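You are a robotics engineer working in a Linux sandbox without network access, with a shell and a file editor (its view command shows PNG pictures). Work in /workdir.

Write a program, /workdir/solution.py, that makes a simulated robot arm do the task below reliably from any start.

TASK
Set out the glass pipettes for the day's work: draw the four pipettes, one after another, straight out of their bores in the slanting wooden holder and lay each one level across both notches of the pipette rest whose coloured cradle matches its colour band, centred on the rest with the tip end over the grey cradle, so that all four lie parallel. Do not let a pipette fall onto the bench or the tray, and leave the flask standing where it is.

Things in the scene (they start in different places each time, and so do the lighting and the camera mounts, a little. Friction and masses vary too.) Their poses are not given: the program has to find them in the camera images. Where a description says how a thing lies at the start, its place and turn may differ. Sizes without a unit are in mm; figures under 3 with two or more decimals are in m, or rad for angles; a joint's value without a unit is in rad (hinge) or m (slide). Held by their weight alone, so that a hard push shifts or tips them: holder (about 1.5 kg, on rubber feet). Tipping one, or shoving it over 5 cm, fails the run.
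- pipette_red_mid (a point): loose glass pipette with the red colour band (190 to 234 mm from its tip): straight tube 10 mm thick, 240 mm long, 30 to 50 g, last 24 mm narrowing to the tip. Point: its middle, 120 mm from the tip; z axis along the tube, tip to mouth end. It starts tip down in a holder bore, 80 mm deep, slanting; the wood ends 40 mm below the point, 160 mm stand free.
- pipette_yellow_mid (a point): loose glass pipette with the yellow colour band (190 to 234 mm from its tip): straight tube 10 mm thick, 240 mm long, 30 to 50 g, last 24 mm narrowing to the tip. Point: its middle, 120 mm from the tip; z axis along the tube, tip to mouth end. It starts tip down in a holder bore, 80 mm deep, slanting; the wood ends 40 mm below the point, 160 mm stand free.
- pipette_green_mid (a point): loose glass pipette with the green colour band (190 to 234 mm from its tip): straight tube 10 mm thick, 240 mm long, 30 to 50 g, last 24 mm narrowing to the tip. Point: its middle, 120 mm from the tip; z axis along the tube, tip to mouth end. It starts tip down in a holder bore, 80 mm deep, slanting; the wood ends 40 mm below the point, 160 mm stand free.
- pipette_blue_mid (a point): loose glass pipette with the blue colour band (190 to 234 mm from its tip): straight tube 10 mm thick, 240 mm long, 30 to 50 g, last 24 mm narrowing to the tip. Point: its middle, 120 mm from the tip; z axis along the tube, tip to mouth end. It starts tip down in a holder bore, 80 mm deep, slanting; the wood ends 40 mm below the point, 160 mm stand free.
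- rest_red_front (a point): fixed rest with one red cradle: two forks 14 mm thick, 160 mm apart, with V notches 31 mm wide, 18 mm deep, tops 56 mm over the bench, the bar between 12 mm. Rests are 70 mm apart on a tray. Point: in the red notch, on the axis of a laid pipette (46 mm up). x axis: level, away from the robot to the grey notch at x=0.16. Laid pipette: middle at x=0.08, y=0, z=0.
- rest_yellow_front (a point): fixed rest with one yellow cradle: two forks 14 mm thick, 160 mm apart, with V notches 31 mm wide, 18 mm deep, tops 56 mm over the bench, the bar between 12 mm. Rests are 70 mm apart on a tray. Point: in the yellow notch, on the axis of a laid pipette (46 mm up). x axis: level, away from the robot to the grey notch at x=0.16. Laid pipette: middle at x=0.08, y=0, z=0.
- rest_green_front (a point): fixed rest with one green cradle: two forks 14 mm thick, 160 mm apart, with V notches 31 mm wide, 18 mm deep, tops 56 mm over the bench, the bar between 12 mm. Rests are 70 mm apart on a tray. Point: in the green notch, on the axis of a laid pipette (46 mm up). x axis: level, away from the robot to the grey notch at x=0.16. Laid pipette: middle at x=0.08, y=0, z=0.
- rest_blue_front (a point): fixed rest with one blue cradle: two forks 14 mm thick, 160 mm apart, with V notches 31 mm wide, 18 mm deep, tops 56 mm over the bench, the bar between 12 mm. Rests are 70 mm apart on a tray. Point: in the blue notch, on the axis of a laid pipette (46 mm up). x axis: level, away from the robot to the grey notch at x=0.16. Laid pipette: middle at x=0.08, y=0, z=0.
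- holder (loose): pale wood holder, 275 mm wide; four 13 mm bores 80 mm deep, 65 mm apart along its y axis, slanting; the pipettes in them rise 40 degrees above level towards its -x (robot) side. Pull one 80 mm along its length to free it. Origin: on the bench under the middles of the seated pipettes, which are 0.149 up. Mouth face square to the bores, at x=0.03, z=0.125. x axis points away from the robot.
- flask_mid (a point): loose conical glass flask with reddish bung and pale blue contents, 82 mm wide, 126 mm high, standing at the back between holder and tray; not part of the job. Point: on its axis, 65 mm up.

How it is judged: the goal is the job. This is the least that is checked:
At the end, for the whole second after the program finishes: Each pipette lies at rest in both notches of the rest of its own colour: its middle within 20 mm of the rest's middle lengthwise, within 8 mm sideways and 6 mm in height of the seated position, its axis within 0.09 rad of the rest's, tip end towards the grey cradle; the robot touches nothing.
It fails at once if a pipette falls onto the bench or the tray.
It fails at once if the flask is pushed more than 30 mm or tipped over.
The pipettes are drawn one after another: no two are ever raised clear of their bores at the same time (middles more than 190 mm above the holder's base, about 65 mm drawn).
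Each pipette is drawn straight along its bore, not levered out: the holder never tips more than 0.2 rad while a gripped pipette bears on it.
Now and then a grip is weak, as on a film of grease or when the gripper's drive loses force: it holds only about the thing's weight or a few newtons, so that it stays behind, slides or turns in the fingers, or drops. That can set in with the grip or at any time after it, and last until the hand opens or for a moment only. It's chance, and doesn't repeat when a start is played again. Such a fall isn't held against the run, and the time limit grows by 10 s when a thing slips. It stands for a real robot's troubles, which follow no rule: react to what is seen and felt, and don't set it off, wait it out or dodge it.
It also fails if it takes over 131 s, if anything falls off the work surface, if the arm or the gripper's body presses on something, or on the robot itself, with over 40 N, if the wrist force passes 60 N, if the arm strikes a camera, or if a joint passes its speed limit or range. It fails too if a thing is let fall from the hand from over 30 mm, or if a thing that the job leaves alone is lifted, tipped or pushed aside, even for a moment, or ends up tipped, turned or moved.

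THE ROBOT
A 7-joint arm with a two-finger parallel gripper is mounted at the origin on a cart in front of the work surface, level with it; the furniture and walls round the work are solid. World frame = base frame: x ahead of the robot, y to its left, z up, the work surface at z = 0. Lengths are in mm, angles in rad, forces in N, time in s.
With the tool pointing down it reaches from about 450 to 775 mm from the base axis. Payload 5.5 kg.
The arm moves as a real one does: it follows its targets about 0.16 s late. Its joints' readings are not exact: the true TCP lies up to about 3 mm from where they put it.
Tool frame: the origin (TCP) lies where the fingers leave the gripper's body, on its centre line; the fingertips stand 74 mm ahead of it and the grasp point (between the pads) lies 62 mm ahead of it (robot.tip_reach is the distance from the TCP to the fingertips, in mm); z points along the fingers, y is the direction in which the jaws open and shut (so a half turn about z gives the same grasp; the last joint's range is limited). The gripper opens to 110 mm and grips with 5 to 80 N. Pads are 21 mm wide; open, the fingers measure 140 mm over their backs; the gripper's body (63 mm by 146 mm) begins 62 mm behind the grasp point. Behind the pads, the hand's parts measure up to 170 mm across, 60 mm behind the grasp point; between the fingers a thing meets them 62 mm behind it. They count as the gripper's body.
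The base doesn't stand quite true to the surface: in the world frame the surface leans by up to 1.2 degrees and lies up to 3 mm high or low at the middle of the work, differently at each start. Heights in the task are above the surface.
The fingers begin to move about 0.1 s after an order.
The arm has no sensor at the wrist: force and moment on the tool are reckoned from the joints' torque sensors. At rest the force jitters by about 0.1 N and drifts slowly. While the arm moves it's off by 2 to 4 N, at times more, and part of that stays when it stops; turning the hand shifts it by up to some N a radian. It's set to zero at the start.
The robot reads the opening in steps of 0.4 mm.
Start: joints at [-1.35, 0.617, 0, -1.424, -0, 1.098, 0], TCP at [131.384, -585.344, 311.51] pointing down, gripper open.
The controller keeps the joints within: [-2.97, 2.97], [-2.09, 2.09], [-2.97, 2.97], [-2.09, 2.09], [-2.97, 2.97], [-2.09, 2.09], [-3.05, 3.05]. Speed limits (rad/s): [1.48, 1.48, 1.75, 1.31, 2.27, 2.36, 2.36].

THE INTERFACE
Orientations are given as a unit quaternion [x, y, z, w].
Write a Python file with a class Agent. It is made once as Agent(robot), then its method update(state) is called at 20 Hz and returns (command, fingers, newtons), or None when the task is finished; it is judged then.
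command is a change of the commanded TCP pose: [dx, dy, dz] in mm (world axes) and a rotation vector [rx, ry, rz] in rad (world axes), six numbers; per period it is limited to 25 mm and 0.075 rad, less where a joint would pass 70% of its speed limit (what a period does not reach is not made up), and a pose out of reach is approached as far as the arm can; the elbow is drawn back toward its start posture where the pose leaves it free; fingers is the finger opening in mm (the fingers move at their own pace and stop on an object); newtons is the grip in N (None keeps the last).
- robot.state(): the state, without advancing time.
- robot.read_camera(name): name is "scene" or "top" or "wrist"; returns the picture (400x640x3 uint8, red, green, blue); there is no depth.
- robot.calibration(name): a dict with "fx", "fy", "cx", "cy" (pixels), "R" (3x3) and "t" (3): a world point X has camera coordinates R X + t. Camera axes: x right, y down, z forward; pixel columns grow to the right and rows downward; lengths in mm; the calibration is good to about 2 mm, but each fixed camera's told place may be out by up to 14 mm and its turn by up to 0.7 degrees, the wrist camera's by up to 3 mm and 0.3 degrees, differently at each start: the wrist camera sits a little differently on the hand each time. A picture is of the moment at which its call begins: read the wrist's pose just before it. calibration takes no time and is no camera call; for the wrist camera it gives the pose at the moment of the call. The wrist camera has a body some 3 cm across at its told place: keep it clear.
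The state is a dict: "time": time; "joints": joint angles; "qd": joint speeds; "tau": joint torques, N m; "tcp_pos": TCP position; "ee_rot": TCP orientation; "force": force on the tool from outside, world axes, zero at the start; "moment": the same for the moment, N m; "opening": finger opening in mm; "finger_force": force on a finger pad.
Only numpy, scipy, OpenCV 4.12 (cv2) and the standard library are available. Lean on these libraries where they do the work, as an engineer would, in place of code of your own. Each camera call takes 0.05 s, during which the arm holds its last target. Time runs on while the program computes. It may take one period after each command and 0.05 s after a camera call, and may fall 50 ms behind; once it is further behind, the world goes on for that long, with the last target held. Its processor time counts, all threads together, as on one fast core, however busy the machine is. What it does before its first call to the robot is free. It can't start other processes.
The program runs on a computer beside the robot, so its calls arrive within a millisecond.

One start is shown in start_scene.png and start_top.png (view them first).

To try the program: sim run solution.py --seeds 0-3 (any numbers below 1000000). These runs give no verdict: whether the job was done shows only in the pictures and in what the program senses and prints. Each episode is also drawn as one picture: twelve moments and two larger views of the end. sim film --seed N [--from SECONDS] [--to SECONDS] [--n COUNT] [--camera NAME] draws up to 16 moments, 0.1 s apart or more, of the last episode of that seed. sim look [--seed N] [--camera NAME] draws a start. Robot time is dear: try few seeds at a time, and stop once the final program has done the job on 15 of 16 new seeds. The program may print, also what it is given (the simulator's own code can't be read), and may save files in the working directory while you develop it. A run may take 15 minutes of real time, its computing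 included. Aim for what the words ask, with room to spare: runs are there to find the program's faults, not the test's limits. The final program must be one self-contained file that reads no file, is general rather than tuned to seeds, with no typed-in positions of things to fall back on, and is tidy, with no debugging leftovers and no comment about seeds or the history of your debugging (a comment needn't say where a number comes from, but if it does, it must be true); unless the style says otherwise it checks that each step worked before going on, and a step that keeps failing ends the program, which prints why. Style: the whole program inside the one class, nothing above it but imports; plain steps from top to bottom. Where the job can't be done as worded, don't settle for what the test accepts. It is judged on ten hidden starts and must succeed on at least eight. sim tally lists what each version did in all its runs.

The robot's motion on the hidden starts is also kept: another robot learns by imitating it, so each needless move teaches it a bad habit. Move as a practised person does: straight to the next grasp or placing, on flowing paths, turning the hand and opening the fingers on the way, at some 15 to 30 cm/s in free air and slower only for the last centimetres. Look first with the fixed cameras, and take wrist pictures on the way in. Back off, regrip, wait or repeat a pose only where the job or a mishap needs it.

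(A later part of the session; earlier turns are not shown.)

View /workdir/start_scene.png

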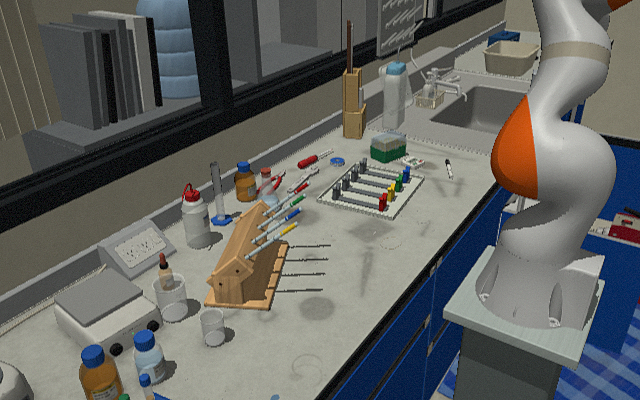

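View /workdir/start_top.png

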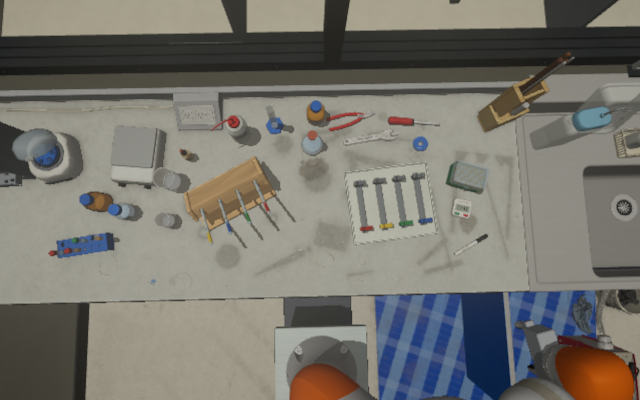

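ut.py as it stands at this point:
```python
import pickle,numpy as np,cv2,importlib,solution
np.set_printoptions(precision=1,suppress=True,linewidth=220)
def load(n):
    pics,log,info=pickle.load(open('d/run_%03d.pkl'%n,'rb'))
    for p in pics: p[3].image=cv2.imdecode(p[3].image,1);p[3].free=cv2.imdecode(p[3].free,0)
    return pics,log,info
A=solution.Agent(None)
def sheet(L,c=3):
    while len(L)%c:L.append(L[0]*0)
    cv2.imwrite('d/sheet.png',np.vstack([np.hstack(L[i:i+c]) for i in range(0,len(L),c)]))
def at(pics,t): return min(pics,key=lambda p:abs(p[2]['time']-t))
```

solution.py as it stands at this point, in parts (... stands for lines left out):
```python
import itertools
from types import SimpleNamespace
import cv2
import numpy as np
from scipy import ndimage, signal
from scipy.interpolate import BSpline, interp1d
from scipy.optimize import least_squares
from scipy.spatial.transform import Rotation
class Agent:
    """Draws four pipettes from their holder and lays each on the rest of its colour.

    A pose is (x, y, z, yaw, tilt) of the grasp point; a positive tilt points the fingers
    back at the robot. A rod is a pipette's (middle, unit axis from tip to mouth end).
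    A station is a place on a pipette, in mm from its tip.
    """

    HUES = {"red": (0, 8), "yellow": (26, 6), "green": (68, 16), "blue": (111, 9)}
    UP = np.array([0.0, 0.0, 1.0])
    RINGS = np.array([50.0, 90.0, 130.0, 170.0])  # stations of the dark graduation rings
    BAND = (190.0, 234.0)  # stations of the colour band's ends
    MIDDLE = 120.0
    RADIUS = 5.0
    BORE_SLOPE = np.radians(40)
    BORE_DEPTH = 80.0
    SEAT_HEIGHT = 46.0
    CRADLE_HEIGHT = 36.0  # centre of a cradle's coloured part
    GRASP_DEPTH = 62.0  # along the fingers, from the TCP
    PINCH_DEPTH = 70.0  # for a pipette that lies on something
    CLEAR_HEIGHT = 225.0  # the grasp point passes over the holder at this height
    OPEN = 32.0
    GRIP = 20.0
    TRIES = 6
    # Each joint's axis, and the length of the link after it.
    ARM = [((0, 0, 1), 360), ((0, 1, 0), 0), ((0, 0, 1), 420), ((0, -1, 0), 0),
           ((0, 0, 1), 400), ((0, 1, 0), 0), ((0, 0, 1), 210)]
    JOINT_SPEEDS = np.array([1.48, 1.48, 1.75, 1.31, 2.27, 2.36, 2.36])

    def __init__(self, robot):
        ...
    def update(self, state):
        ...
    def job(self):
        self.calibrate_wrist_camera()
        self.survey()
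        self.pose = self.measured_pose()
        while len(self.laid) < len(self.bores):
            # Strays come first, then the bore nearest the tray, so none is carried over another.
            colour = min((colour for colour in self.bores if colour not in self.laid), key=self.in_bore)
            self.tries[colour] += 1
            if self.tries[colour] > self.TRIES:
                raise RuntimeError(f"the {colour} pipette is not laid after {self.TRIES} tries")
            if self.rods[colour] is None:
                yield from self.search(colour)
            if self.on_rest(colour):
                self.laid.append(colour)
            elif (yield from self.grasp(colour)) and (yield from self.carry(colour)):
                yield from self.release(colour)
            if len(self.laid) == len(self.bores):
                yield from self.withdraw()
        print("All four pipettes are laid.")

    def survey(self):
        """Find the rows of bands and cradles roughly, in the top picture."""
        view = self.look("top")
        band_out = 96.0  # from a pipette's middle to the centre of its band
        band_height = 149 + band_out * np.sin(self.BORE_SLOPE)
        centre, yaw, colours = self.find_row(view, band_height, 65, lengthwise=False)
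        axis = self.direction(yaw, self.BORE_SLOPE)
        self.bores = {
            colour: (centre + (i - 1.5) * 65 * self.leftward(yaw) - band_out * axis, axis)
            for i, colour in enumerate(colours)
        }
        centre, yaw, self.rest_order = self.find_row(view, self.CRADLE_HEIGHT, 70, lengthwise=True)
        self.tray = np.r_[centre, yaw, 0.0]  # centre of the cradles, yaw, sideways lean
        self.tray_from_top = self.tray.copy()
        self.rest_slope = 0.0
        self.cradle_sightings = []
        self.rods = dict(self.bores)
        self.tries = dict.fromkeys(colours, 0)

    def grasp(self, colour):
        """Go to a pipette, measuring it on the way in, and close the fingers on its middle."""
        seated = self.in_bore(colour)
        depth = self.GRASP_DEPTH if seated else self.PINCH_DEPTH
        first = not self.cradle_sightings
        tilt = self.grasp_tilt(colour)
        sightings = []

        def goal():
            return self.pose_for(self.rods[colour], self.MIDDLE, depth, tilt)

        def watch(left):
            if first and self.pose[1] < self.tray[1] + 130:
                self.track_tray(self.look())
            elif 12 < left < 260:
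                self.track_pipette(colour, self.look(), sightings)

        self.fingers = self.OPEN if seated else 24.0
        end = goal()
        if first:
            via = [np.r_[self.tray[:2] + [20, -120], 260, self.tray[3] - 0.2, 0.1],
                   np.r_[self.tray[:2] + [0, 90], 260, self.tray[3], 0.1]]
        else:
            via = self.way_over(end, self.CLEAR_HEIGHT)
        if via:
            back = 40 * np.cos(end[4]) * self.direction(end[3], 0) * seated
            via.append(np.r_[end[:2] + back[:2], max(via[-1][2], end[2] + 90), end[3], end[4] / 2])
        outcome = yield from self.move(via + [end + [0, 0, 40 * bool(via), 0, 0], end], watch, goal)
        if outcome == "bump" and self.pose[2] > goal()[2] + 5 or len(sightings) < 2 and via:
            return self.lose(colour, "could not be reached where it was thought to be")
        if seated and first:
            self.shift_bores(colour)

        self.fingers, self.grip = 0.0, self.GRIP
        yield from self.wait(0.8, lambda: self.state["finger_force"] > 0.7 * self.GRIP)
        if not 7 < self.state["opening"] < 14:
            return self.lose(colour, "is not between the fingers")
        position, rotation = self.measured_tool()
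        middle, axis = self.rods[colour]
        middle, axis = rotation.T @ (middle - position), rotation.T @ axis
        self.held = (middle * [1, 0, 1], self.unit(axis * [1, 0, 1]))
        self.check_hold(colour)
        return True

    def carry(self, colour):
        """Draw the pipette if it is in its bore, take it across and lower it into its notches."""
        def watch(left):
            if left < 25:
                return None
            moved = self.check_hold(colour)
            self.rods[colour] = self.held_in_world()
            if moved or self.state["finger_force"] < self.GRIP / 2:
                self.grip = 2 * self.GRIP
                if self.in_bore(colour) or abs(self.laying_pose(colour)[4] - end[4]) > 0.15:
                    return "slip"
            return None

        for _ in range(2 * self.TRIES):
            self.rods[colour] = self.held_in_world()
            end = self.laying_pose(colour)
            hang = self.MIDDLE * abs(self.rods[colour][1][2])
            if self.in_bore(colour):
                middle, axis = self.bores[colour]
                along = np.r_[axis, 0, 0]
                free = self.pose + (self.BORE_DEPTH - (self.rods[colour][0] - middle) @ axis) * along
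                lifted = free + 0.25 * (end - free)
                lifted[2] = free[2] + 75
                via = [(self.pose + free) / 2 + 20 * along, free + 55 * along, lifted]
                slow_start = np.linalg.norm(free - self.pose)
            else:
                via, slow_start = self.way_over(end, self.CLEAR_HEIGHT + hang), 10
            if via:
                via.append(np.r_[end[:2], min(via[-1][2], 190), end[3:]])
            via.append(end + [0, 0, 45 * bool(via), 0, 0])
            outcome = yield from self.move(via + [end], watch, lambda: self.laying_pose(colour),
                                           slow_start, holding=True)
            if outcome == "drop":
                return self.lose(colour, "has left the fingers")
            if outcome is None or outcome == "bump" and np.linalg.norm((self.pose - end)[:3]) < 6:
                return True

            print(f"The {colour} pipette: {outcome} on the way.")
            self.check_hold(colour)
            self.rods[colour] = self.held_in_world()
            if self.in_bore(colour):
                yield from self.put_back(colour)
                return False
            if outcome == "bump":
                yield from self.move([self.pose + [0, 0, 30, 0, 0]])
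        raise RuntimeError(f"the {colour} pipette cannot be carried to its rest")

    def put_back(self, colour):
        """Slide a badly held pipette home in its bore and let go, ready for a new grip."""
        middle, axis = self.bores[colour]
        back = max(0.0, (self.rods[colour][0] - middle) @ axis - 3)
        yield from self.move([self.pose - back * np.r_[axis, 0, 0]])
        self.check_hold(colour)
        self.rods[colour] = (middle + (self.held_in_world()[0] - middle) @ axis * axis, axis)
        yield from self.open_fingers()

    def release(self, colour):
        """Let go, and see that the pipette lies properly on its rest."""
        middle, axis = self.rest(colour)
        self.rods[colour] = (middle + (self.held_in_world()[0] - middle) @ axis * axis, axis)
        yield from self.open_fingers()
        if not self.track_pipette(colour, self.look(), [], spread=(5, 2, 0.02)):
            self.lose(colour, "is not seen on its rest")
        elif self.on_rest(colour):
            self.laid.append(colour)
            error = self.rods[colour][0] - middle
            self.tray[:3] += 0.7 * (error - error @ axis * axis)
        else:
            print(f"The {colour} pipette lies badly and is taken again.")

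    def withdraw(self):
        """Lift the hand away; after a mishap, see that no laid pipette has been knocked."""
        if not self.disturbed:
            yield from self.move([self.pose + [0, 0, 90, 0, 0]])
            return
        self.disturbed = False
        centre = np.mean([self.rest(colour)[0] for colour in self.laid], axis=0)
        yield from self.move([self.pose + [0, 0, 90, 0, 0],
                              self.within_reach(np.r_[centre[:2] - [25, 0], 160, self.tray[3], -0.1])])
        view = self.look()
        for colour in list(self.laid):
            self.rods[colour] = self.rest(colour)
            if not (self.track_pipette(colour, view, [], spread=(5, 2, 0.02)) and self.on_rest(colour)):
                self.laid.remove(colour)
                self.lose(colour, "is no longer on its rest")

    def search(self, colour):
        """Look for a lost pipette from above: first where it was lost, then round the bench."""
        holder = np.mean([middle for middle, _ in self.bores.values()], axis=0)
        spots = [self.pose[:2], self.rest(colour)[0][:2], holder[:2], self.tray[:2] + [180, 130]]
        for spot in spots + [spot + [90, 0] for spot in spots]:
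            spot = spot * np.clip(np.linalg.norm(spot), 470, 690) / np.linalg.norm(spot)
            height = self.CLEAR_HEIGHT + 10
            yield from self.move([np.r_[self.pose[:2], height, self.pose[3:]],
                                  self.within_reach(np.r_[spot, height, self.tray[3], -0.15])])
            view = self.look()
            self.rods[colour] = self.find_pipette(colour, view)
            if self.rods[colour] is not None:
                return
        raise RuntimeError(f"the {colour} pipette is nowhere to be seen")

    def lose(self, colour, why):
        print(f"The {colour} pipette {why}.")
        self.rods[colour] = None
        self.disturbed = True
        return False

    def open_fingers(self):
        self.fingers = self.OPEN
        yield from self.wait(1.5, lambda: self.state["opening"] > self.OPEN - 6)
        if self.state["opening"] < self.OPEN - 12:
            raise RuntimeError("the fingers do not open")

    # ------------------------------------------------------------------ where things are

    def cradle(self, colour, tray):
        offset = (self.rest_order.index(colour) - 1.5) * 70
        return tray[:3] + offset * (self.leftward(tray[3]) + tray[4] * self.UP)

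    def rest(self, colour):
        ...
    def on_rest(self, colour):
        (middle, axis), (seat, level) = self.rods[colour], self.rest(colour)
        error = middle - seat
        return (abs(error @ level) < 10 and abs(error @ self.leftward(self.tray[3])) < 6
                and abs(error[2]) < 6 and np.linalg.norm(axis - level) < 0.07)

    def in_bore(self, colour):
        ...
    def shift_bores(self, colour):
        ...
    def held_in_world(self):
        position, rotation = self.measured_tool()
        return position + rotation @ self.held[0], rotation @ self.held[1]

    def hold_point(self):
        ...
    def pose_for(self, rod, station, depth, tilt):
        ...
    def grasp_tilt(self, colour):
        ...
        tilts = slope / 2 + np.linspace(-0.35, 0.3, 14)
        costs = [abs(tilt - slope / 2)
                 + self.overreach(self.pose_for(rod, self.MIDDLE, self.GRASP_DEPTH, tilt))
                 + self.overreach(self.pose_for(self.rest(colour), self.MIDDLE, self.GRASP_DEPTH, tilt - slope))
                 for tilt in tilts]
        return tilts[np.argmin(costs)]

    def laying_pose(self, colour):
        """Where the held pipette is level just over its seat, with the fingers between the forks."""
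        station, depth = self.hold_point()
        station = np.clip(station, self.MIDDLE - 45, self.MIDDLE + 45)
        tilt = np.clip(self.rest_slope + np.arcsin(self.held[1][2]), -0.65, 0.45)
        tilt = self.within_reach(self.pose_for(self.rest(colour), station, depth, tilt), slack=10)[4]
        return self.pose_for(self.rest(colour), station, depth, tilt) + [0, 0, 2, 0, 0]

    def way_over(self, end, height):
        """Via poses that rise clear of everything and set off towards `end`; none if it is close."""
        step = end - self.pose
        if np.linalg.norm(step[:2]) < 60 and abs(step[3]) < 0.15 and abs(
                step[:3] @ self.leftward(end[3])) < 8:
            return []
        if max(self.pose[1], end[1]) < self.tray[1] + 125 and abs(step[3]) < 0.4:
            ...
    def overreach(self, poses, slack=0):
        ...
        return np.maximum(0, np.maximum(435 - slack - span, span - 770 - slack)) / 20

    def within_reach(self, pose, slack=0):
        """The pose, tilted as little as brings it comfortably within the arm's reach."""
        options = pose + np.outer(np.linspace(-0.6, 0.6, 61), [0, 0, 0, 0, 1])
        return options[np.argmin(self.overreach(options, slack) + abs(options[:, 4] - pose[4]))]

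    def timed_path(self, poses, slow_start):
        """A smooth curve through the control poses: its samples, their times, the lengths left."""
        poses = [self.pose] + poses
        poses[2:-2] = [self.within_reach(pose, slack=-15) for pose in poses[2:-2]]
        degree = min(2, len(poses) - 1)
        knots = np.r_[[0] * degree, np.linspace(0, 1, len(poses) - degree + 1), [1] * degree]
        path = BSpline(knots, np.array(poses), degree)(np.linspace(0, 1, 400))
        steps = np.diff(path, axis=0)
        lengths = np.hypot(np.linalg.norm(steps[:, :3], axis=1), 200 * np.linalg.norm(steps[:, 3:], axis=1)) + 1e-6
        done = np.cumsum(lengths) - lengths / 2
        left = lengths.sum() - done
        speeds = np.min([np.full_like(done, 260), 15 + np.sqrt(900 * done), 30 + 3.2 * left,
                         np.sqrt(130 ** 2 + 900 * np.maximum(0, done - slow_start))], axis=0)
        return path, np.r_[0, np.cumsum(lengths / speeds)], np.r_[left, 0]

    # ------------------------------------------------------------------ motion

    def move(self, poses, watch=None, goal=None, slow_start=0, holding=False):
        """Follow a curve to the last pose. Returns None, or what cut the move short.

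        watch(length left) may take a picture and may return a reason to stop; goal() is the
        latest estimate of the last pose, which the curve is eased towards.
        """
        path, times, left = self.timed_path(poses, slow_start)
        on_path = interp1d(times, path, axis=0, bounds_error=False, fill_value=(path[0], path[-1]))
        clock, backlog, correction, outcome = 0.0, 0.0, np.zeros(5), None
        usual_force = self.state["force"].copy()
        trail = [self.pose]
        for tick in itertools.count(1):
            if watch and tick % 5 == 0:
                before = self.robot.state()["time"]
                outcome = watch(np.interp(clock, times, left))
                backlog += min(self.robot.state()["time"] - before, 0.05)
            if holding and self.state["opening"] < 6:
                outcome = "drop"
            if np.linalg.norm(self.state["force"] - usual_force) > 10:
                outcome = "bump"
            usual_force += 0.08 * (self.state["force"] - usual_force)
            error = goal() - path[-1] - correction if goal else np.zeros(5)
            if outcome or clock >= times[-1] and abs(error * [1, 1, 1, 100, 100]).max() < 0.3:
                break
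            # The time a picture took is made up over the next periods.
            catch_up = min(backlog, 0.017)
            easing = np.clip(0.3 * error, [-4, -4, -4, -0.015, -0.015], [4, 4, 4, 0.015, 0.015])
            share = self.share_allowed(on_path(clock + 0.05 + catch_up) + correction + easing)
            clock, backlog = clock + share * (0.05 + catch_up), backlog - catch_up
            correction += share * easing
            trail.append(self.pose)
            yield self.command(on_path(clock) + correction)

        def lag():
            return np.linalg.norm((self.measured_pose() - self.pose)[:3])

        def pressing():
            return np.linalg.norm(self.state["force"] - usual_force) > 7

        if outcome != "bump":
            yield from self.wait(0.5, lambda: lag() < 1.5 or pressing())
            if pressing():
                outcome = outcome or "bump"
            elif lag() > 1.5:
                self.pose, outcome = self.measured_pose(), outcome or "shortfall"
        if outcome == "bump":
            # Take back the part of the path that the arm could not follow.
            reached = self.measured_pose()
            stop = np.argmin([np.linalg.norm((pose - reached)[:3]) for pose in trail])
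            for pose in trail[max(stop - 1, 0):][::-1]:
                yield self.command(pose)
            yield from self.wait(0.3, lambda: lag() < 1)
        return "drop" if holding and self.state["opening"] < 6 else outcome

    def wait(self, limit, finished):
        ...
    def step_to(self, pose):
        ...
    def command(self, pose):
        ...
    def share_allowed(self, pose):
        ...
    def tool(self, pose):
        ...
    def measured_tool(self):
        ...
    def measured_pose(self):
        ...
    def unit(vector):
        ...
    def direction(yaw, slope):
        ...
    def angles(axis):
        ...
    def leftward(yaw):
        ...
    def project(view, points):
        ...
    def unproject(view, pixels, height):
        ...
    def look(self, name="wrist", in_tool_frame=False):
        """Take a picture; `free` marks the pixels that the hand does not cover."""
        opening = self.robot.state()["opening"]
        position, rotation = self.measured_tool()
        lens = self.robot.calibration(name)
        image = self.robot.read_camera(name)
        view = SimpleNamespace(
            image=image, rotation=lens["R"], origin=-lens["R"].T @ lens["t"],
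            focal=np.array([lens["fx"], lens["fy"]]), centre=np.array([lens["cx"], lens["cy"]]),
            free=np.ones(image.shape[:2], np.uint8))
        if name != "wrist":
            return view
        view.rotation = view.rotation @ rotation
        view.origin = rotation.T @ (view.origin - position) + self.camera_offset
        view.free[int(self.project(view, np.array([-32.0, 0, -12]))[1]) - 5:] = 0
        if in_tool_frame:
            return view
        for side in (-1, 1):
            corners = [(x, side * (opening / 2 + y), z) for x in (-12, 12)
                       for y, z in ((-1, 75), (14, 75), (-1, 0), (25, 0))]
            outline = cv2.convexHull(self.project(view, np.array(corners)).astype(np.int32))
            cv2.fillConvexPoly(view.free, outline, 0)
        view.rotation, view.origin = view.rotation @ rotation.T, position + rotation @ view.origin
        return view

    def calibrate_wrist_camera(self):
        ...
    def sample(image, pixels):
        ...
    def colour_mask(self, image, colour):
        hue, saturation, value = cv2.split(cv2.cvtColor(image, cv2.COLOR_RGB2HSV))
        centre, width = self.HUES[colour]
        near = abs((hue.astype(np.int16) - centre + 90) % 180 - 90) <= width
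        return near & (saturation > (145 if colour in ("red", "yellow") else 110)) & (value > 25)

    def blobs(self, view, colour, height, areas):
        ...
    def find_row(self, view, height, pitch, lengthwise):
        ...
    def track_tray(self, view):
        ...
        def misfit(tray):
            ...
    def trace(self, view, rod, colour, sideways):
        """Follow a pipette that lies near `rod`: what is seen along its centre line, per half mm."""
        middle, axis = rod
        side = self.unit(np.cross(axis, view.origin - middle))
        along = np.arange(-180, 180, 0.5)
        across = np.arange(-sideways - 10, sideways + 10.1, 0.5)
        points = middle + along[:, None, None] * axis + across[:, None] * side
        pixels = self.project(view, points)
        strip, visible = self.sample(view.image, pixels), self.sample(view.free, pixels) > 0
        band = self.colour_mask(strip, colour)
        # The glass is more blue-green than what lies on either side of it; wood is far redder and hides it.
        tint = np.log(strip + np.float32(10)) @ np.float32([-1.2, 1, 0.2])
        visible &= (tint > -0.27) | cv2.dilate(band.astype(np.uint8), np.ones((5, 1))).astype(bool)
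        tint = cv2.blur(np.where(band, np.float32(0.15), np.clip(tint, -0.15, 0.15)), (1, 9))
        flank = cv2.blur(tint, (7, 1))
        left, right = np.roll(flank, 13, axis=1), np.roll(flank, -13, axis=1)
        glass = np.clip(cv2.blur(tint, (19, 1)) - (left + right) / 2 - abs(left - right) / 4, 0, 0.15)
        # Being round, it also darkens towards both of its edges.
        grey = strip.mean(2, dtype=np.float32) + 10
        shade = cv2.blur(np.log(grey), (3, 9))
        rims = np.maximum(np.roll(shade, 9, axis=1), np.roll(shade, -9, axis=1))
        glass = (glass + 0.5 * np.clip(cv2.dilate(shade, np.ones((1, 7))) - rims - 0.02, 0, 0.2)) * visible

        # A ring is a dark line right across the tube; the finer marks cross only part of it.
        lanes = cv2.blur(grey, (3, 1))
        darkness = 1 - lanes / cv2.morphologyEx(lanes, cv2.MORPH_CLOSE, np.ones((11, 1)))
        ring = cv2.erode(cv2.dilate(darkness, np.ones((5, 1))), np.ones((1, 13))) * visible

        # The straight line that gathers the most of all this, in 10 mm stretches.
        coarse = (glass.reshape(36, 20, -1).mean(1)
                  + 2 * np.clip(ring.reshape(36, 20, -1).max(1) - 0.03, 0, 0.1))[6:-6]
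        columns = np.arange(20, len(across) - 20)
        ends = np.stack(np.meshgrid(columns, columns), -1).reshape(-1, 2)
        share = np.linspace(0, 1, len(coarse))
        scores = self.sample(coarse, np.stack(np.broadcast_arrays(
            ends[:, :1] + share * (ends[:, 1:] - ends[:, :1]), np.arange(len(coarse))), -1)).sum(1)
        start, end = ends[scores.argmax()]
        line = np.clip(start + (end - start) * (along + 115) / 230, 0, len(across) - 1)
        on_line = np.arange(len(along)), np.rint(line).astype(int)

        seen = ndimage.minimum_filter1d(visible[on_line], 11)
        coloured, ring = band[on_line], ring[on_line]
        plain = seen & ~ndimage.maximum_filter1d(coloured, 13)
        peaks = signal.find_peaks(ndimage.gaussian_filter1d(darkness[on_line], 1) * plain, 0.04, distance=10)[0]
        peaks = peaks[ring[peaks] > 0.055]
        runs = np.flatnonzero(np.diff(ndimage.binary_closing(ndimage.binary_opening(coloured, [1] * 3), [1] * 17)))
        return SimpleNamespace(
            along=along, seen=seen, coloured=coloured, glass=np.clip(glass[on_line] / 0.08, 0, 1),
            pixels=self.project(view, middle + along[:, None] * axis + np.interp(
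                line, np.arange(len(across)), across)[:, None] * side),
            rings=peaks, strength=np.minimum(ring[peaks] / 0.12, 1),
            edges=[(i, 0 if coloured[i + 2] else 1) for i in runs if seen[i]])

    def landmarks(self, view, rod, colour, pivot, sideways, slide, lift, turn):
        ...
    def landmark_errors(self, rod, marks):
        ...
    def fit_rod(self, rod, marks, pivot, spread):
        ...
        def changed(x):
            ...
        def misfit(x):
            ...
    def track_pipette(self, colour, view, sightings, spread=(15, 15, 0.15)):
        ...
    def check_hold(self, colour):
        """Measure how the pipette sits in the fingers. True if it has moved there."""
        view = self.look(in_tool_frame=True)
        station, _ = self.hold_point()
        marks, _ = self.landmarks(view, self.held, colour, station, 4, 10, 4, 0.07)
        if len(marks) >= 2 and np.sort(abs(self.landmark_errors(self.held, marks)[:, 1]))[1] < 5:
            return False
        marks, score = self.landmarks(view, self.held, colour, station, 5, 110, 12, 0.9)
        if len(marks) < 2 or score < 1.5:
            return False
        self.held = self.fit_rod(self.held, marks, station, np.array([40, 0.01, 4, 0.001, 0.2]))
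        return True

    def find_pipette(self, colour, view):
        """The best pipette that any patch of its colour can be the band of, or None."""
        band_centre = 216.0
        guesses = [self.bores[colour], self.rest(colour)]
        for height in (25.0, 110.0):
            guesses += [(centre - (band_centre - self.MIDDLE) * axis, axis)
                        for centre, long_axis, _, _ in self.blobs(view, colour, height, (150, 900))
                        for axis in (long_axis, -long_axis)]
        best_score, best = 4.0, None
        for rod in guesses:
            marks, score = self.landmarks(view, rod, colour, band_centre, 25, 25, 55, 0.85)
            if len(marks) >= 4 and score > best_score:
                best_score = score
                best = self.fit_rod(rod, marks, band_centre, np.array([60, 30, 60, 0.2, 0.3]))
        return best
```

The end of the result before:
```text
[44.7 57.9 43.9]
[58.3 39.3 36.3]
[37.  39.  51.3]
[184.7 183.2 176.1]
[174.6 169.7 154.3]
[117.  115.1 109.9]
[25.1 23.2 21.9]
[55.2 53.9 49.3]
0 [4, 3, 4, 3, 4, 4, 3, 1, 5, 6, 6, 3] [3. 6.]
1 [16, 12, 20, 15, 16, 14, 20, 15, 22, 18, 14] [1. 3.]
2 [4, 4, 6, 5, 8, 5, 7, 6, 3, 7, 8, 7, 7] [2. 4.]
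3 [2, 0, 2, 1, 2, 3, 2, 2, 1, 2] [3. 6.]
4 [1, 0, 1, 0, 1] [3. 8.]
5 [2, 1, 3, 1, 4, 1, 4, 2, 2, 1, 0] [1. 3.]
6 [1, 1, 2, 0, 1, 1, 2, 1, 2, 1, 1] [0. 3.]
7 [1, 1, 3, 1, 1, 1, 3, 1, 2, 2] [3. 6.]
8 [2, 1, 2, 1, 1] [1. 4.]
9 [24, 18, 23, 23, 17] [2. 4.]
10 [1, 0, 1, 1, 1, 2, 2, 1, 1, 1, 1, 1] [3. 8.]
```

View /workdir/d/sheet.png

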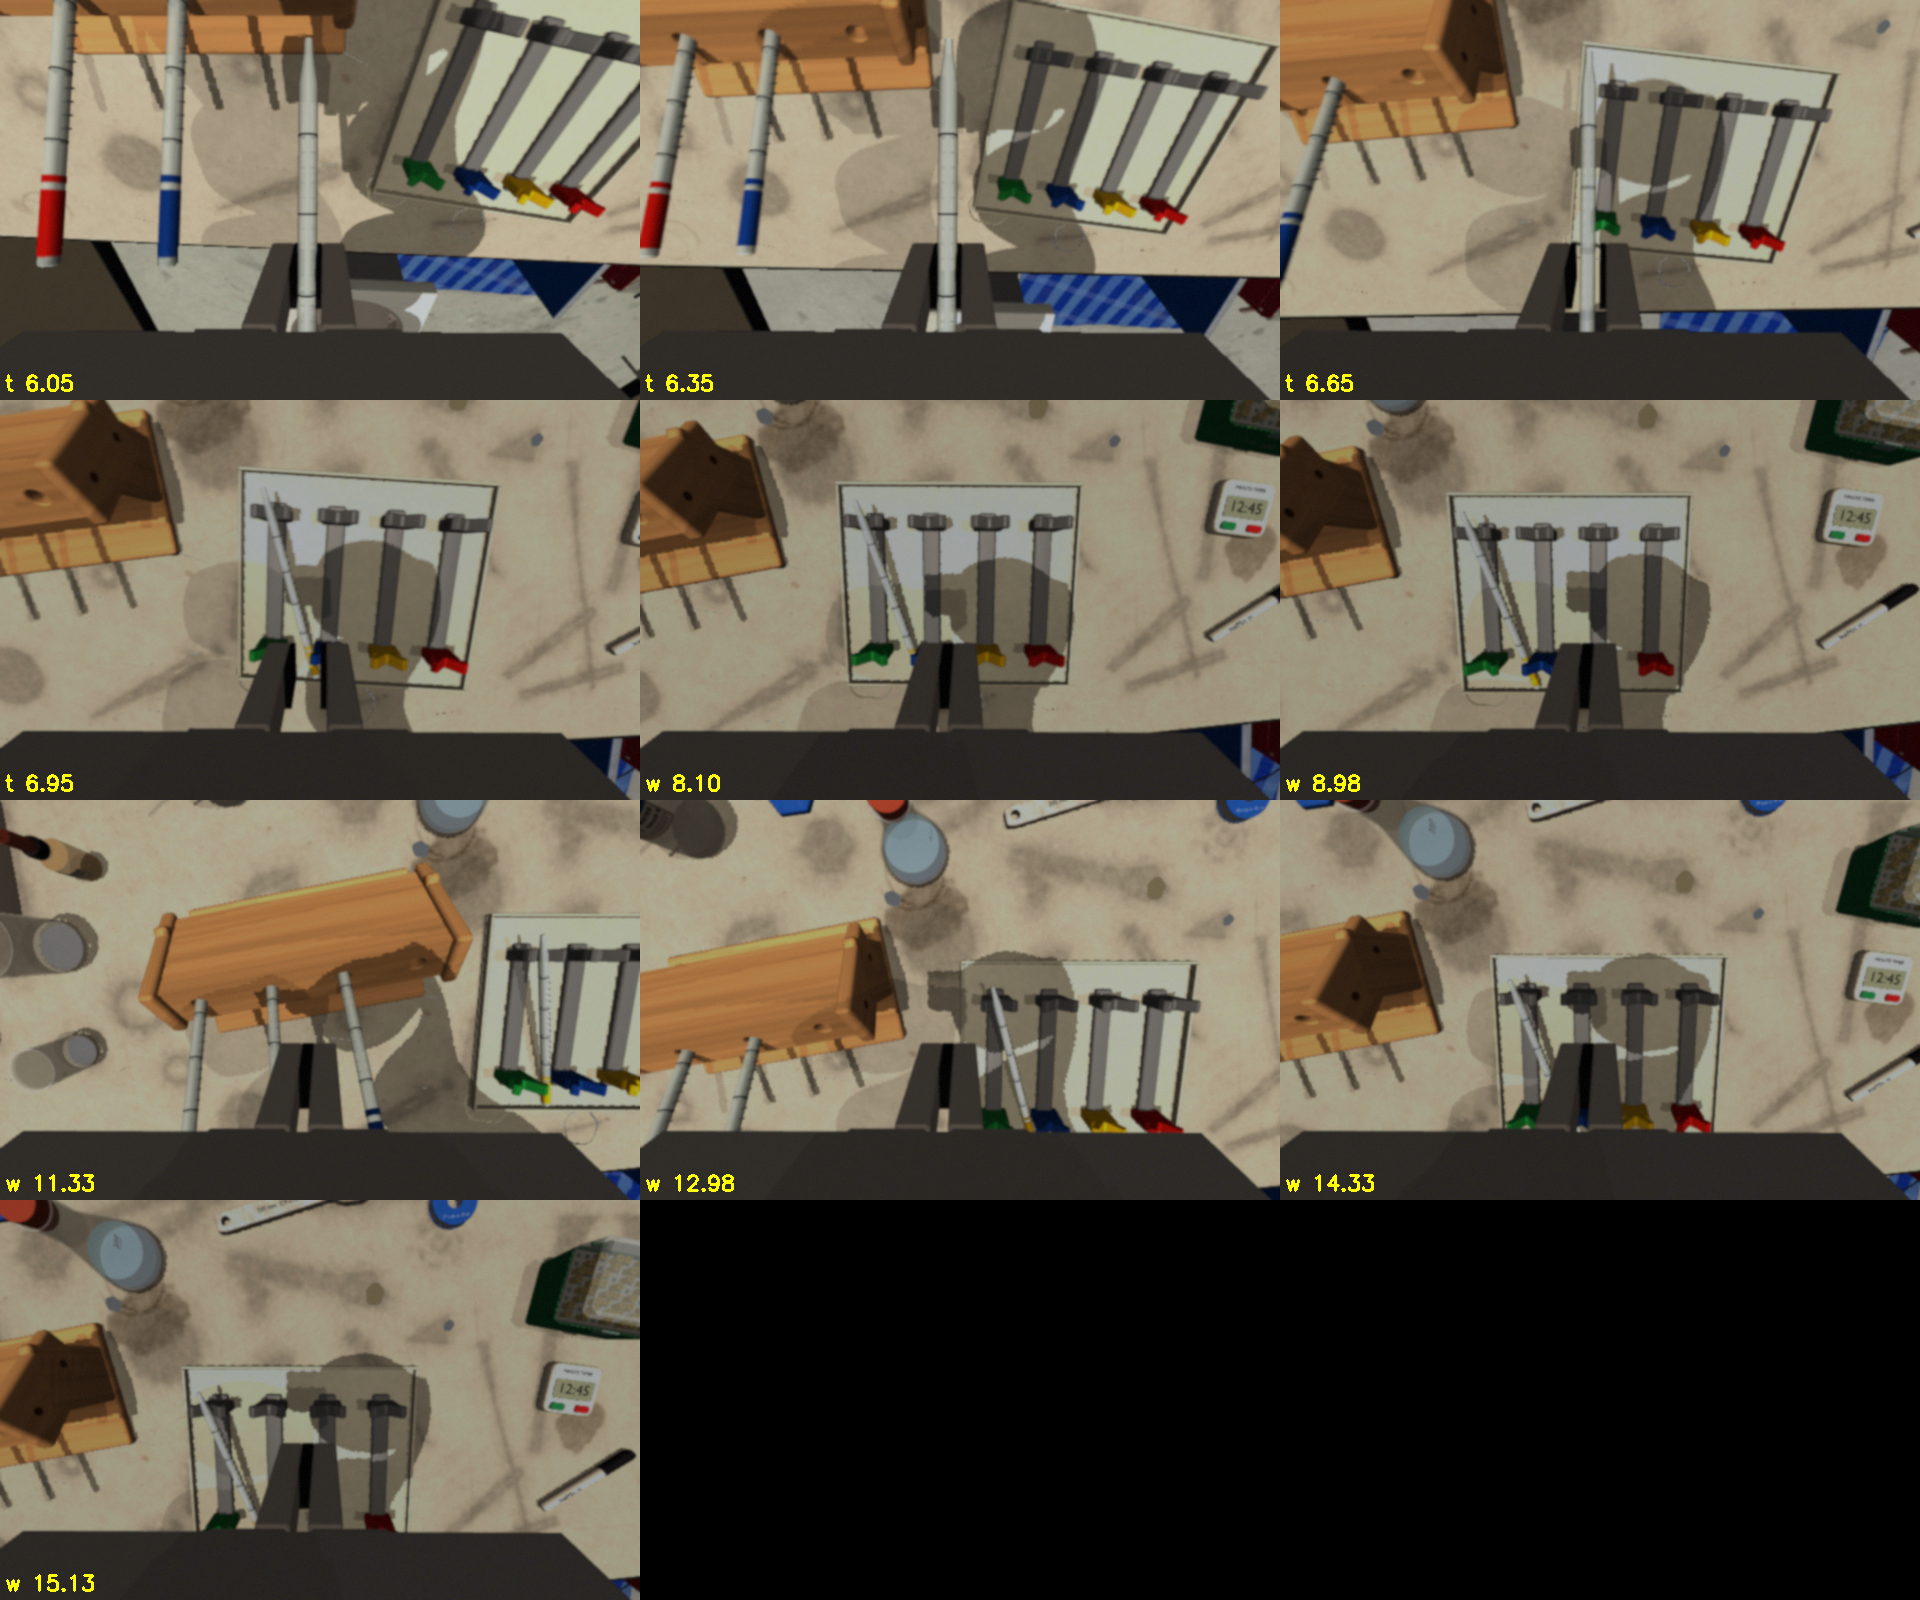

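```bash
cd /workdir; python3 - <<'E'
s=open('solution.py').read()
def rep(a,b):
    global s
    assert s.count(a)==1,(s.count(a),a)
    s=s.replace(a,b)
def between(a,b,new):
    global s
    i=s.index(a);j=s.index(b,i) if b else len(s)
    s=s[:i]+new+s[j:]
rep('''HUES = {"red": (0, 8), "yellow": (26, 6), "green": (68, 16), "blue": (111, 9)}''',
'''# Hue, its tolerance and the least saturation, on OpenCV's scales.
    COLOURS = {"red": (0, 8, 125), "yellow": (26, 6, 145), "green": (68, 16, 95), "blue": (111, 10, 105)}''')
s=s.replace("self.HUES","self.COLOURS")
rep("centre, width = self.COLOURS[colour]","centre, width, least = self.COLOURS[colour]")
rep('''(saturation > (145 if colour in ("red", "yellow") else 110)) & (value > 25)''','''(saturation > least) & (value > 20)''')
rep('''        view.rotation = view.rotation @ rotation
''','''        # Glare lays a grey veil over the picture; the black pads show how thick it is.
        pad_row = int(self.project(view, position + self.GRASP_DEPTH * rotation[:, 2])[1])
        veil = 1.2 * cv2.blur(image[pad_row - 30:pad_row + 30].min(2), (3, 3)).min()
        view.image = cv2.subtract(image, (veil, veil, veil, 0))
        view.rotation = view.rotation @ rotation
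''')
between("        while len(self.laid) < len(self.bores):","            if len(self.laid) == len",'''        while len(self.laid) < len(self.bores):
            for colour in self.bores:
                if self.rods[colour] is None:
                    yield from self.search(colour)
            colour = self.next_pipette()
            self.tries[colour] += 1
            if self.tries[colour] > self.TRIES:
                raise RuntimeError(f"the {colour} pipette is not laid after {self.TRIES} tries")
            if self.on_rest(colour):
                self.laid.append(colour)
            elif (yield from self.grasp(colour)) and (yield from self.carry(colour)):
                yield from self.release(colour)
''')
rep('''        self.tries = dict.fromkeys(colours, 0)
''','''        self.tries = dict.fromkeys(colours, 0)
        self.missed = {colour: [] for colour in colours}  # stations at which a grasp has failed

    def next_pipette(self):
        """A stray that can be reached, else the bore nearest the tray, so none is carried over another."""
        waiting = [colour for colour in self.bores if colour not in self.laid]
        return min(waiting, key=lambda colour: 1 if self.in_bore(colour) else 2 * (self.pinch_place(colour)[1] > 3))
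''')
between("    def grasp(self, colour):","        position, rotation = self.measured_tool()\n        middle, axis = self.rods",'''    def grasp(self, colour):
        """Go to a pipette, measuring it on the way in, and close the fingers on it."""
        seated, first = self.in_bore(colour), not self.cradle_sightings
        station, depth = (self.MIDDLE, self.GRASP_DEPTH) if seated else (self.pinch_place(colour)[0], self.PINCH_DEPTH)
        tilt = self.grasp_tilt(colour)
        sightings = []

        def goal():
            return self.pose_for(self.rods[colour], station, depth, tilt)

        def watch(left):
            if first and self.pose[1] < self.tray[1] + 130:
                self.track_tray(self.look())
            elif 12 < left < 260:
                self.track_pipette(colour, self.look(), sightings)

        self.fingers = self.OPEN if seated else self.PINCH_OPEN
        end = goal()
        if first:
            via = [np.r_[self.tray[:2] + [20, -120], 260, self.tray[3] - 0.2, 0.1],
                   np.r_[self.tray[:2] + [0, 90], 260, self.tray[3], 0.1]]
        else:
            via = self.way_over(end, self.CLEAR_HEIGHT)
        if via and seated:
            via += [np.r_[(end[:3] + 40 * self.direction(end[3], 0))[:2], via[-1][2], end[3], tilt / 2],
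                    end + [0, 0, 40, 0, 0]]
        elif via:
            via += [np.r_[end[:2], via[-1][2], end[3:]], end + [0, 0, 60, 0, 0]]
        outcome = yield from self.move(via + [end], watch, goal, gentle_end=0 if seated else 45)
        if outcome == "shortfall":
            outcome = yield from self.move([goal()], gentle_end=45)
        if via and len(sightings) < 2:
            return self.lose(colour, "is not where it was thought to be")
        if outcome and np.linalg.norm((self.pose - goal())[:3]) > 4:
            self.missed[colour].append(station)
            return self.lose(colour, "could not be reached")
        if seated and first:
            self.shift_bores(colour)

        self.fingers, self.grip = 0.0, self.GRIP
        yield from self.wait(0.8, lambda: self.state["finger_force"] > 0.7 * self.GRIP)
        if not 7 < self.state["opening"] < 14:
            self.missed[colour].append(station)
            yield from self.open_fingers(self.PINCH_OPEN)
            return self.lose(colour, "is not between the fingers")
''')
between("    def carry(self, colour):","    def put_back",'''    def carry(self, colour):
        """Draw the pipette if it is in its bore, take it across and lower it into its notches."""
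        def goal():
            return self.laying_pose(colour)

        def watch(left):
            if left < 20:
                return None
            moved = self.check_hold(colour)
            self.rods[colour] = self.held_in_world()
            if moved or self.state["finger_force"] < self.GRIP / 2:
                self.grip = 2 * self.GRIP
                if self.in_bore(colour) or abs((goal() - end) * [0.01, 0.01, 0.02, 1, 1]).max() > 0.12:
                    return "slip"
            return None

        gentle_end = 0 if self.in_bore(colour) else 20
        for _ in range(2 * self.TRIES):
            self.rods[colour] = self.held_in_world()
            end = goal()
            if self.in_bore(colour):
                seat, bore = self.bores[colour]
                along = np.r_[bore, 0, 0]
                draw = self.BORE_DEPTH - (self.rods[colour][0] - seat) @ bore
                free = self.pose + draw * along
                lifted = free + 0.25 * (end - free)
                lifted[2] = free[2] + 75
                via = [free + (20 - draw / 2) * along, free + 55 * along, lifted]
            else:
                middle, axis = self.rods[colour]
                hang = self.pose[2] - middle[2] + self.MIDDLE * abs(axis[2])
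                via, draw = self.way_over(end, self.CLEAR_HEIGHT - 25 + hang), 20
            if via:
                via.append(np.r_[end[:2], min(via[-1][2], 190), end[3:]])
            via.append(end + [0, 0, 45 if via else 10, 0, 0])
            outcome = yield from self.move(via + [end], watch, goal, draw, gentle_end, holding=True)
            if outcome == "drop":
                return self.lose(colour, "has left the fingers")
            short = (self.pose - goal())[:3]
            if outcome is None or outcome == "bump" and np.linalg.norm(short[:2]) < 5 and short[2] < 18:
                return True

            print(f"The {colour} pipette: {outcome} on the way.")
            self.check_hold(colour)
            self.rods[colour] = self.held_in_world()
            if self.in_bore(colour):
                yield from self.put_back(colour)
                return False
            if outcome == "bump":
                yield from self.move([self.pose + [0, 0, 30, 0, 0]])
            gentle_end = 20
        raise RuntimeError(f"the {colour} pipette cannot be carried to its rest")

''')
rep("yield from self.move([self.pose - back * np.r_[axis, 0, 0]])","yield from self.move([self.pose - back * np.r_[axis, 0, 0]], gentle_end=10)")
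rep("axis, axis)\n        yield from self.open_fingers()\n\n","axis, axis)\n        yield from self.open_fingers(self.OPEN)\n\n")
rep("yield from self.open_fingers()\n","yield from self.open_fingers(self.OPEN)\n")
rep("spread=(5, 2, 0.02)):\n            self.lose","spread=(5, 5, 0.04)):\n            self.lose")
between("    def open_fingers","    # ------------------------------------------------------------------ where",'''    def open_fingers(self, width):
        self.fingers = width
        yield from self.wait(1.5, lambda: self.state["opening"] > width - 5)
        if self.state["opening"] < width - 5:
            raise RuntimeError("the fingers do not open")

''')
rep("    GRIP = 20.0\n","    PINCH_OPEN = 20.0\n    GRIP = 20.0\n")
rep("and abs(error[2]) < 6 and","and abs(error[2]) < (6 if self.laid else 12) and")
rep("self.tray[:3] += 0.7 * (error","self.tray[:3] += (0.5 if self.laid[1:] else 0.9) * (error")
between("        holder = np.mean([middle","            view = self.look()\n            self.rods[colour] = self.find",'''        holder = np.mean([middle for middle, _ in self.bores.values()], axis=0)
        spots = [self.pose[:2], self.rest(colour)[0][:2], holder[:2]]
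        height = self.CLEAR_HEIGHT + 10
        for shift, spot in itertools.product(([-70, 0], [-110, -80], [80, 60]), spots):
            spot = spot + shift
            spot *= np.clip(np.linalg.norm(spot), 410, 690) / np.linalg.norm(spot)
            rise = [np.r_[self.pose[:2], height, self.pose[3:]]] * 2 if self.pose[2] < height - 30 else []
            yield from self.move(rise + [self.within_reach(np.r_[spot, height, self.tray[3], 0])])
''')
rep('''        station = np.clip(station, self.MIDDLE - 45, self.MIDDLE + 45)
''','''        off = abs(station - self.MIDDLE)
        station = self.MIDDLE + np.sign(station - self.MIDDLE) * (min(off, 55) if off < 80 else max(off, 104))
''')
rep("with the fingers between the forks","with the fingers clear of the forks")
rep('''    def laying_pose(self''','''    def obstacles(self, colour):
        """What stands in the way of a stray pipette, as boxes: (origin, yaw, x range, half width, top)."""
        holder = np.mean([middle for middle, _ in self.bores.values()], axis=0) - 149 * self.UP
        yaw = self.angles(self.bores[colour][1])[0]
        boxes = [(holder, yaw, span, 142, top) for span, top in (((0, 85), 165), ((85, 140), 135), ((-30, 0), 16))]
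        for other in self.bores:
            floor = self.rest(other)[0] - self.SEAT_HEIGHT * self.UP
            boxes += [(floor, self.tray[3], *box) for box in (((-89, -71), 22, 58), ((71, 89), 22, 58), ((-94, 94), 10, 12))]
            if other in self.laid:
                boxes.append((floor, self.tray[3], (-123, 123), 7, 54))
            elif other != colour and self.in_bore(other):
                boxes.append((self.rods[other][0] - 149 * self.UP, yaw, (-100, 30), 9, 235))
        return boxes

    def pinch_place(self, colour):
        """The station nearest a stray's middle where the hand fits, and by how much it is blocked there."""
        finger = self.PINCH_OPEN / 2 + 14
        underside = np.array(
            [(x, y, 74) for x in (-12, 0, 12) for y in (-finger, 7 - finger, -10, 10, finger - 7, finger)]
            + [(x, y, 0) for x in (-35, 0, 35) for y in np.linspace(-88, 88, 13)]
            + [(x, y, -45) for x in (-100, -80, -60) for y in (-28, -8, 12)])
        tilt, boxes = self.grasp_tilt(colour), self.obstacles(colour)
        options = []
        for station in np.arange(35.0, 226, 5):
            position, rotation = self.tool(self.pose_for(self.rods[colour], station, self.PINCH_DEPTH, tilt))
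            points = position + rotation.apply(underside)
            blocked = 0.0
            for origin, yaw, (near, far), half_width, top in boxes:
                x, y, z = ((points - origin) @ np.c_[-self.direction(yaw, 0), self.leftward(yaw), self.UP]).T
                blocked = max(blocked, np.min([x - near, far - x, half_width - abs(y), top - z], axis=0).max())
            tried = sum(abs(station - missed) < 25 for missed in self.missed[colour])
            options.append((30 * blocked + abs(station - self.MIDDLE) + 150 * tried, station, blocked))
        return min(options)[1:]

    def laying_pose(self''')
rep("def timed_path(self, poses, slow_start)","def timed_path(self, poses, slow_start, gentle_end)")
rep("self.timed_path(poses, slow_start)","self.timed_path(poses, slow_start, gentle_end)")
rep("slow_start=0, holding","slow_start=0, gentle_end=0, holding")
rep("30 + 3.2 * left,","30 + 3.2 * np.maximum(0, left - gentle_end),")
between("            # Take back the part","            yield from self.wait(0.3",'''            # Take back, at once, the part of the path that the arm could not follow.
            reached = self.measured_pose()
            stop = np.argmin([np.linalg.norm((pose - reached)[:3]) for pose in trail])
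            retreat = trail[max(stop - 1, 0)]
            while not np.allclose(self.pose, retreat):
                yield self.command(self.pose + self.share_allowed(retreat) * (retreat - self.pose))
''')
between("        station, _ = self.hold_point()\n        marks","    def find_pipette",'''        station, depth = self.hold_point()
        before = self.held[1]
        marks, _ = self.landmarks(view, self.held, colour, station, 4, 10, 4, 0.07)
        if len(marks) >= 2 and np.sort(abs(self.landmark_errors(self.held, marks)[:, 1]))[1] < 3:
            return False
        marks, score = self.landmarks(view, self.held, colour, station, 5, 110, 12, 0.9)
        if len(marks) < 2 or score < 1.5:
            return False
        self.held = self.fit_rod(self.held, marks, station, np.array([40, 0.01, 4, 0.001, 0.15]))
        shift = np.subtract(self.hold_point(), (station, depth))
        return np.linalg.norm(shift) > 3 or np.linalg.norm(self.held[1] - before) > 0.1

''')
between("        for height in (25.0, 110.0):","        best_score, best = 4.0",'''        logs = np.log(cv2.GaussianBlur(view.image, (0, 0), 1) + np.float32(10))
        stripes = sum(np.minimum(cv2.morphologyEx(logs @ np.float32(mix), cv2.MORPH_TOPHAT, np.ones((13, 13))), 0.1)
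                      for mix in (self.GLASS_TINT, (0.1, 0.1, 0.1)))
        for _, _, pixel, _ in self.blobs(view, colour, 25.0, (40, 3000)):
            # The tube runs from the band along one of the clearest stripes that leave it.
            rays = cv2.warpPolar(stripes, (130, 180), tuple(pixel), 130, cv2.WARP_FILL_OUTLIERS)[:, 20:].mean(1)
            peaks = np.flatnonzero(rays == ndimage.maximum_filter1d(rays, 9, mode="wrap"))
            for bearing, height in itertools.product(peaks[np.argsort(-rays[peaks])[:2]] * np.pi / 90, (25.0, 120.0)):
                band, tube = self.unproject(view, pixel + np.outer([0, 50], [np.cos(bearing), np.sin(bearing)]), height)
                axis = self.unit(band - tube)
                guesses.append((band - (band_centre - self.MIDDLE) * axis, axis))
''')
rep("colour, band_centre, 25, 25, 55, 0.85)","colour, band_centre, 14, 30, 60, 0.85)")
rep("np.float32([-1.2, 1, 0.2])","np.float32(self.GLASS_TINT)")
rep("    UP = np","    GLASS_TINT = (-1.2, 1.0, 0.2)  # weights of log red, green and blue\n    UP = np")
open('solution.py','w').write(s)
E
cat > a11.py <<'E'
from ut import *
import time,sys
n=int(sys.argv[1]);c=sys.argv[2];t0,t1=map(float,sys.argv[3:5])
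pics,log,info=load(n);A.tray=info['tray'];A.rest_order=info['order'];A.rest_slope=0;A.bores=info['bores']
A.missed={k:[] for k in A.bores}
for p in pics:
    if p[0]=='w' and t0<p[2]['time']<t1 and p[1]=='wrist':
        t=time.process_time();r=A.find_pipette(c,p[3]);t=time.process_time()-t
        if r: A.rods=dict(p[5]);A.rods[c]=r;t2=time.process_time();pp=A.pinch_place(c);print(pp,time.process_time()-t2)
        print('%.2f %.2f'%(p[2]['time'],t),r and (r[0],np.degrees(A.angles(r[1]))))
E
python3 a11.py 8 yellow 7 30; python3 a11.py 4 blue 8 30; python3 a11.py 10 yellow 35 38
cat > a12.py <<'E'
from ut import *
from types import SimpleNamespace as N
for n in(0,1,9):
  for veil in (0,1):
    pics,log,info=load(n);A.rest_order=info['order'];A.tray=info['tray'].copy();A.tray_from_top=A.tray.copy();A.cradle_sightings=[];A.bores={};A.rods={}
    for p in pics[2:12]:
        v=p[3];k=1.2*cv2.blur(v.image[240:300].min(2),(3,3)).min()*veil;v.image=cv2.subtract(v.image,(k,k,k,0));A.track_tray(v)
    print(n,veil,A.tray[:3],A.tray[3:]*1000,info['tray'][:3])
E
python3 a12.py
```

```text
8.10 0.09 None
(np.float64(120.0), 0.0) 0.022500696000000042
8.98 0.07 (array([490.4, -75.6,  25.3]), array([ 9.2, -8.1]))
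(np.float64(120.0), 0.0) 0.02261206700000007
11.33 0.11 (array([489.9, -76.6,  33.6]), array([  9.2, -10.9]))
(np.float64(130.0), np.float64(1.5428834126833308)) 0.022247276000000094
12.98 0.11 (array([470.8, -82.3,  -6.9]), array([7.4, 6.3]))
14.33 0.06 None
15.13 0.02 None
17.48 0.06 None
19.13 0.03 None
19.28 0.03 None
8.60 0.03 None
(np.float64(120.0), 0.0) 0.020933663000000102
10.10 0.17 (array([610.7, -76.1,  46.9]), array([ 0.7, -0.5]))
(np.float64(120.0), 0.0) 0.023341887000000172
10.34 0.17 (array([610.7, -75.9,  46.9]), array([ 0.8, -0.5]))
(np.float64(120.0), 0.0) 0.02380021699999979
10.68 0.17 (array([610.7, -75.6,  47. ]), array([ 0.7, -0.5]))
(np.float64(120.0), 0.0) 0.022495576000000295
13.13 0.18 (array([609.3, -75.5,  42.1]), array([0.8, 3.3]))
(np.float64(120.0), 0.0) 0.0218555450000002
14.33 0.17 (array([610.7, -75.9,  47.8]), array([ 0.8, -1. ]))
(np.float64(120.0), 0.0) 0.022237765999999937
16.63 0.16 (array([609.8, -78.1,  44. ]), array([2.6, 0.1]))
18.83 0.20 None
(np.float64(120.0), 0.0) 0.021332504999999724
19.59 0.18 (array([609.8, -75.6,  43.9]), array([1. , 2.2]))
(np.float64(120.0), 0.0) 0.020751243999999947
19.88 0.17 (array([608.9, -75.6,  41.5]), array([0.7, 3.3]))
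(np.float64(120.0), 0.0) 0.021330593999999703
22.13 0.13 (array([610.2, -76.6,  47.1]), array([ 1.8, -0.4]))
24.18 0.22 None
24.46 0.22 None
(np.float64(120.0), 0.0) 0.01961017300000001
36.10 0.13 (array([549.4,   1.6,   7.8]), array([ 1. , -0.7]))
36.73 0.09 None
(np.float64(120.0), 0.0) 0.018418672000000136
37.02 0.14 (array([548.8,   1.4,   7.5]), array([ 1.4, -0.6]))
(np.float64(120.0), 0.0) 0.021199414000000028
37.33 0.15 (array([548.6,   1.1,   6.1]), array([1.4, 0.2]))
(np.float64(120.0), 0.0) 0.019514522999999784
37.62 0.15 (array([548.5,   0.6,   5. ]), array([1.4, 1.8]))
0 0 [ 435.1 -224.2   27.1] [29.5 12.2] [ 435.2 -224.6   27.5]
0 1 [ 435.1 -224.2   27.1] [29.4 11.8] [ 435.2 -224.6   27.5]
1 0 [ 386.  -288.5   41.8] [-6.4  5.1] [ 385.9 -288.4   41.8]
1 1 [ 385.9 -288.5   41.4] [-6.2  5. ] [ 385.9 -288.4   41.8]
9 0 [ 509.6 -179.1   44.9] [163.8 -10.2] [ 509.5 -179.1   45.9]
9 1 [ 508.7 -178.7   36.4] [166.9   7.7] [ 509.5 -179.1   45.9]
```

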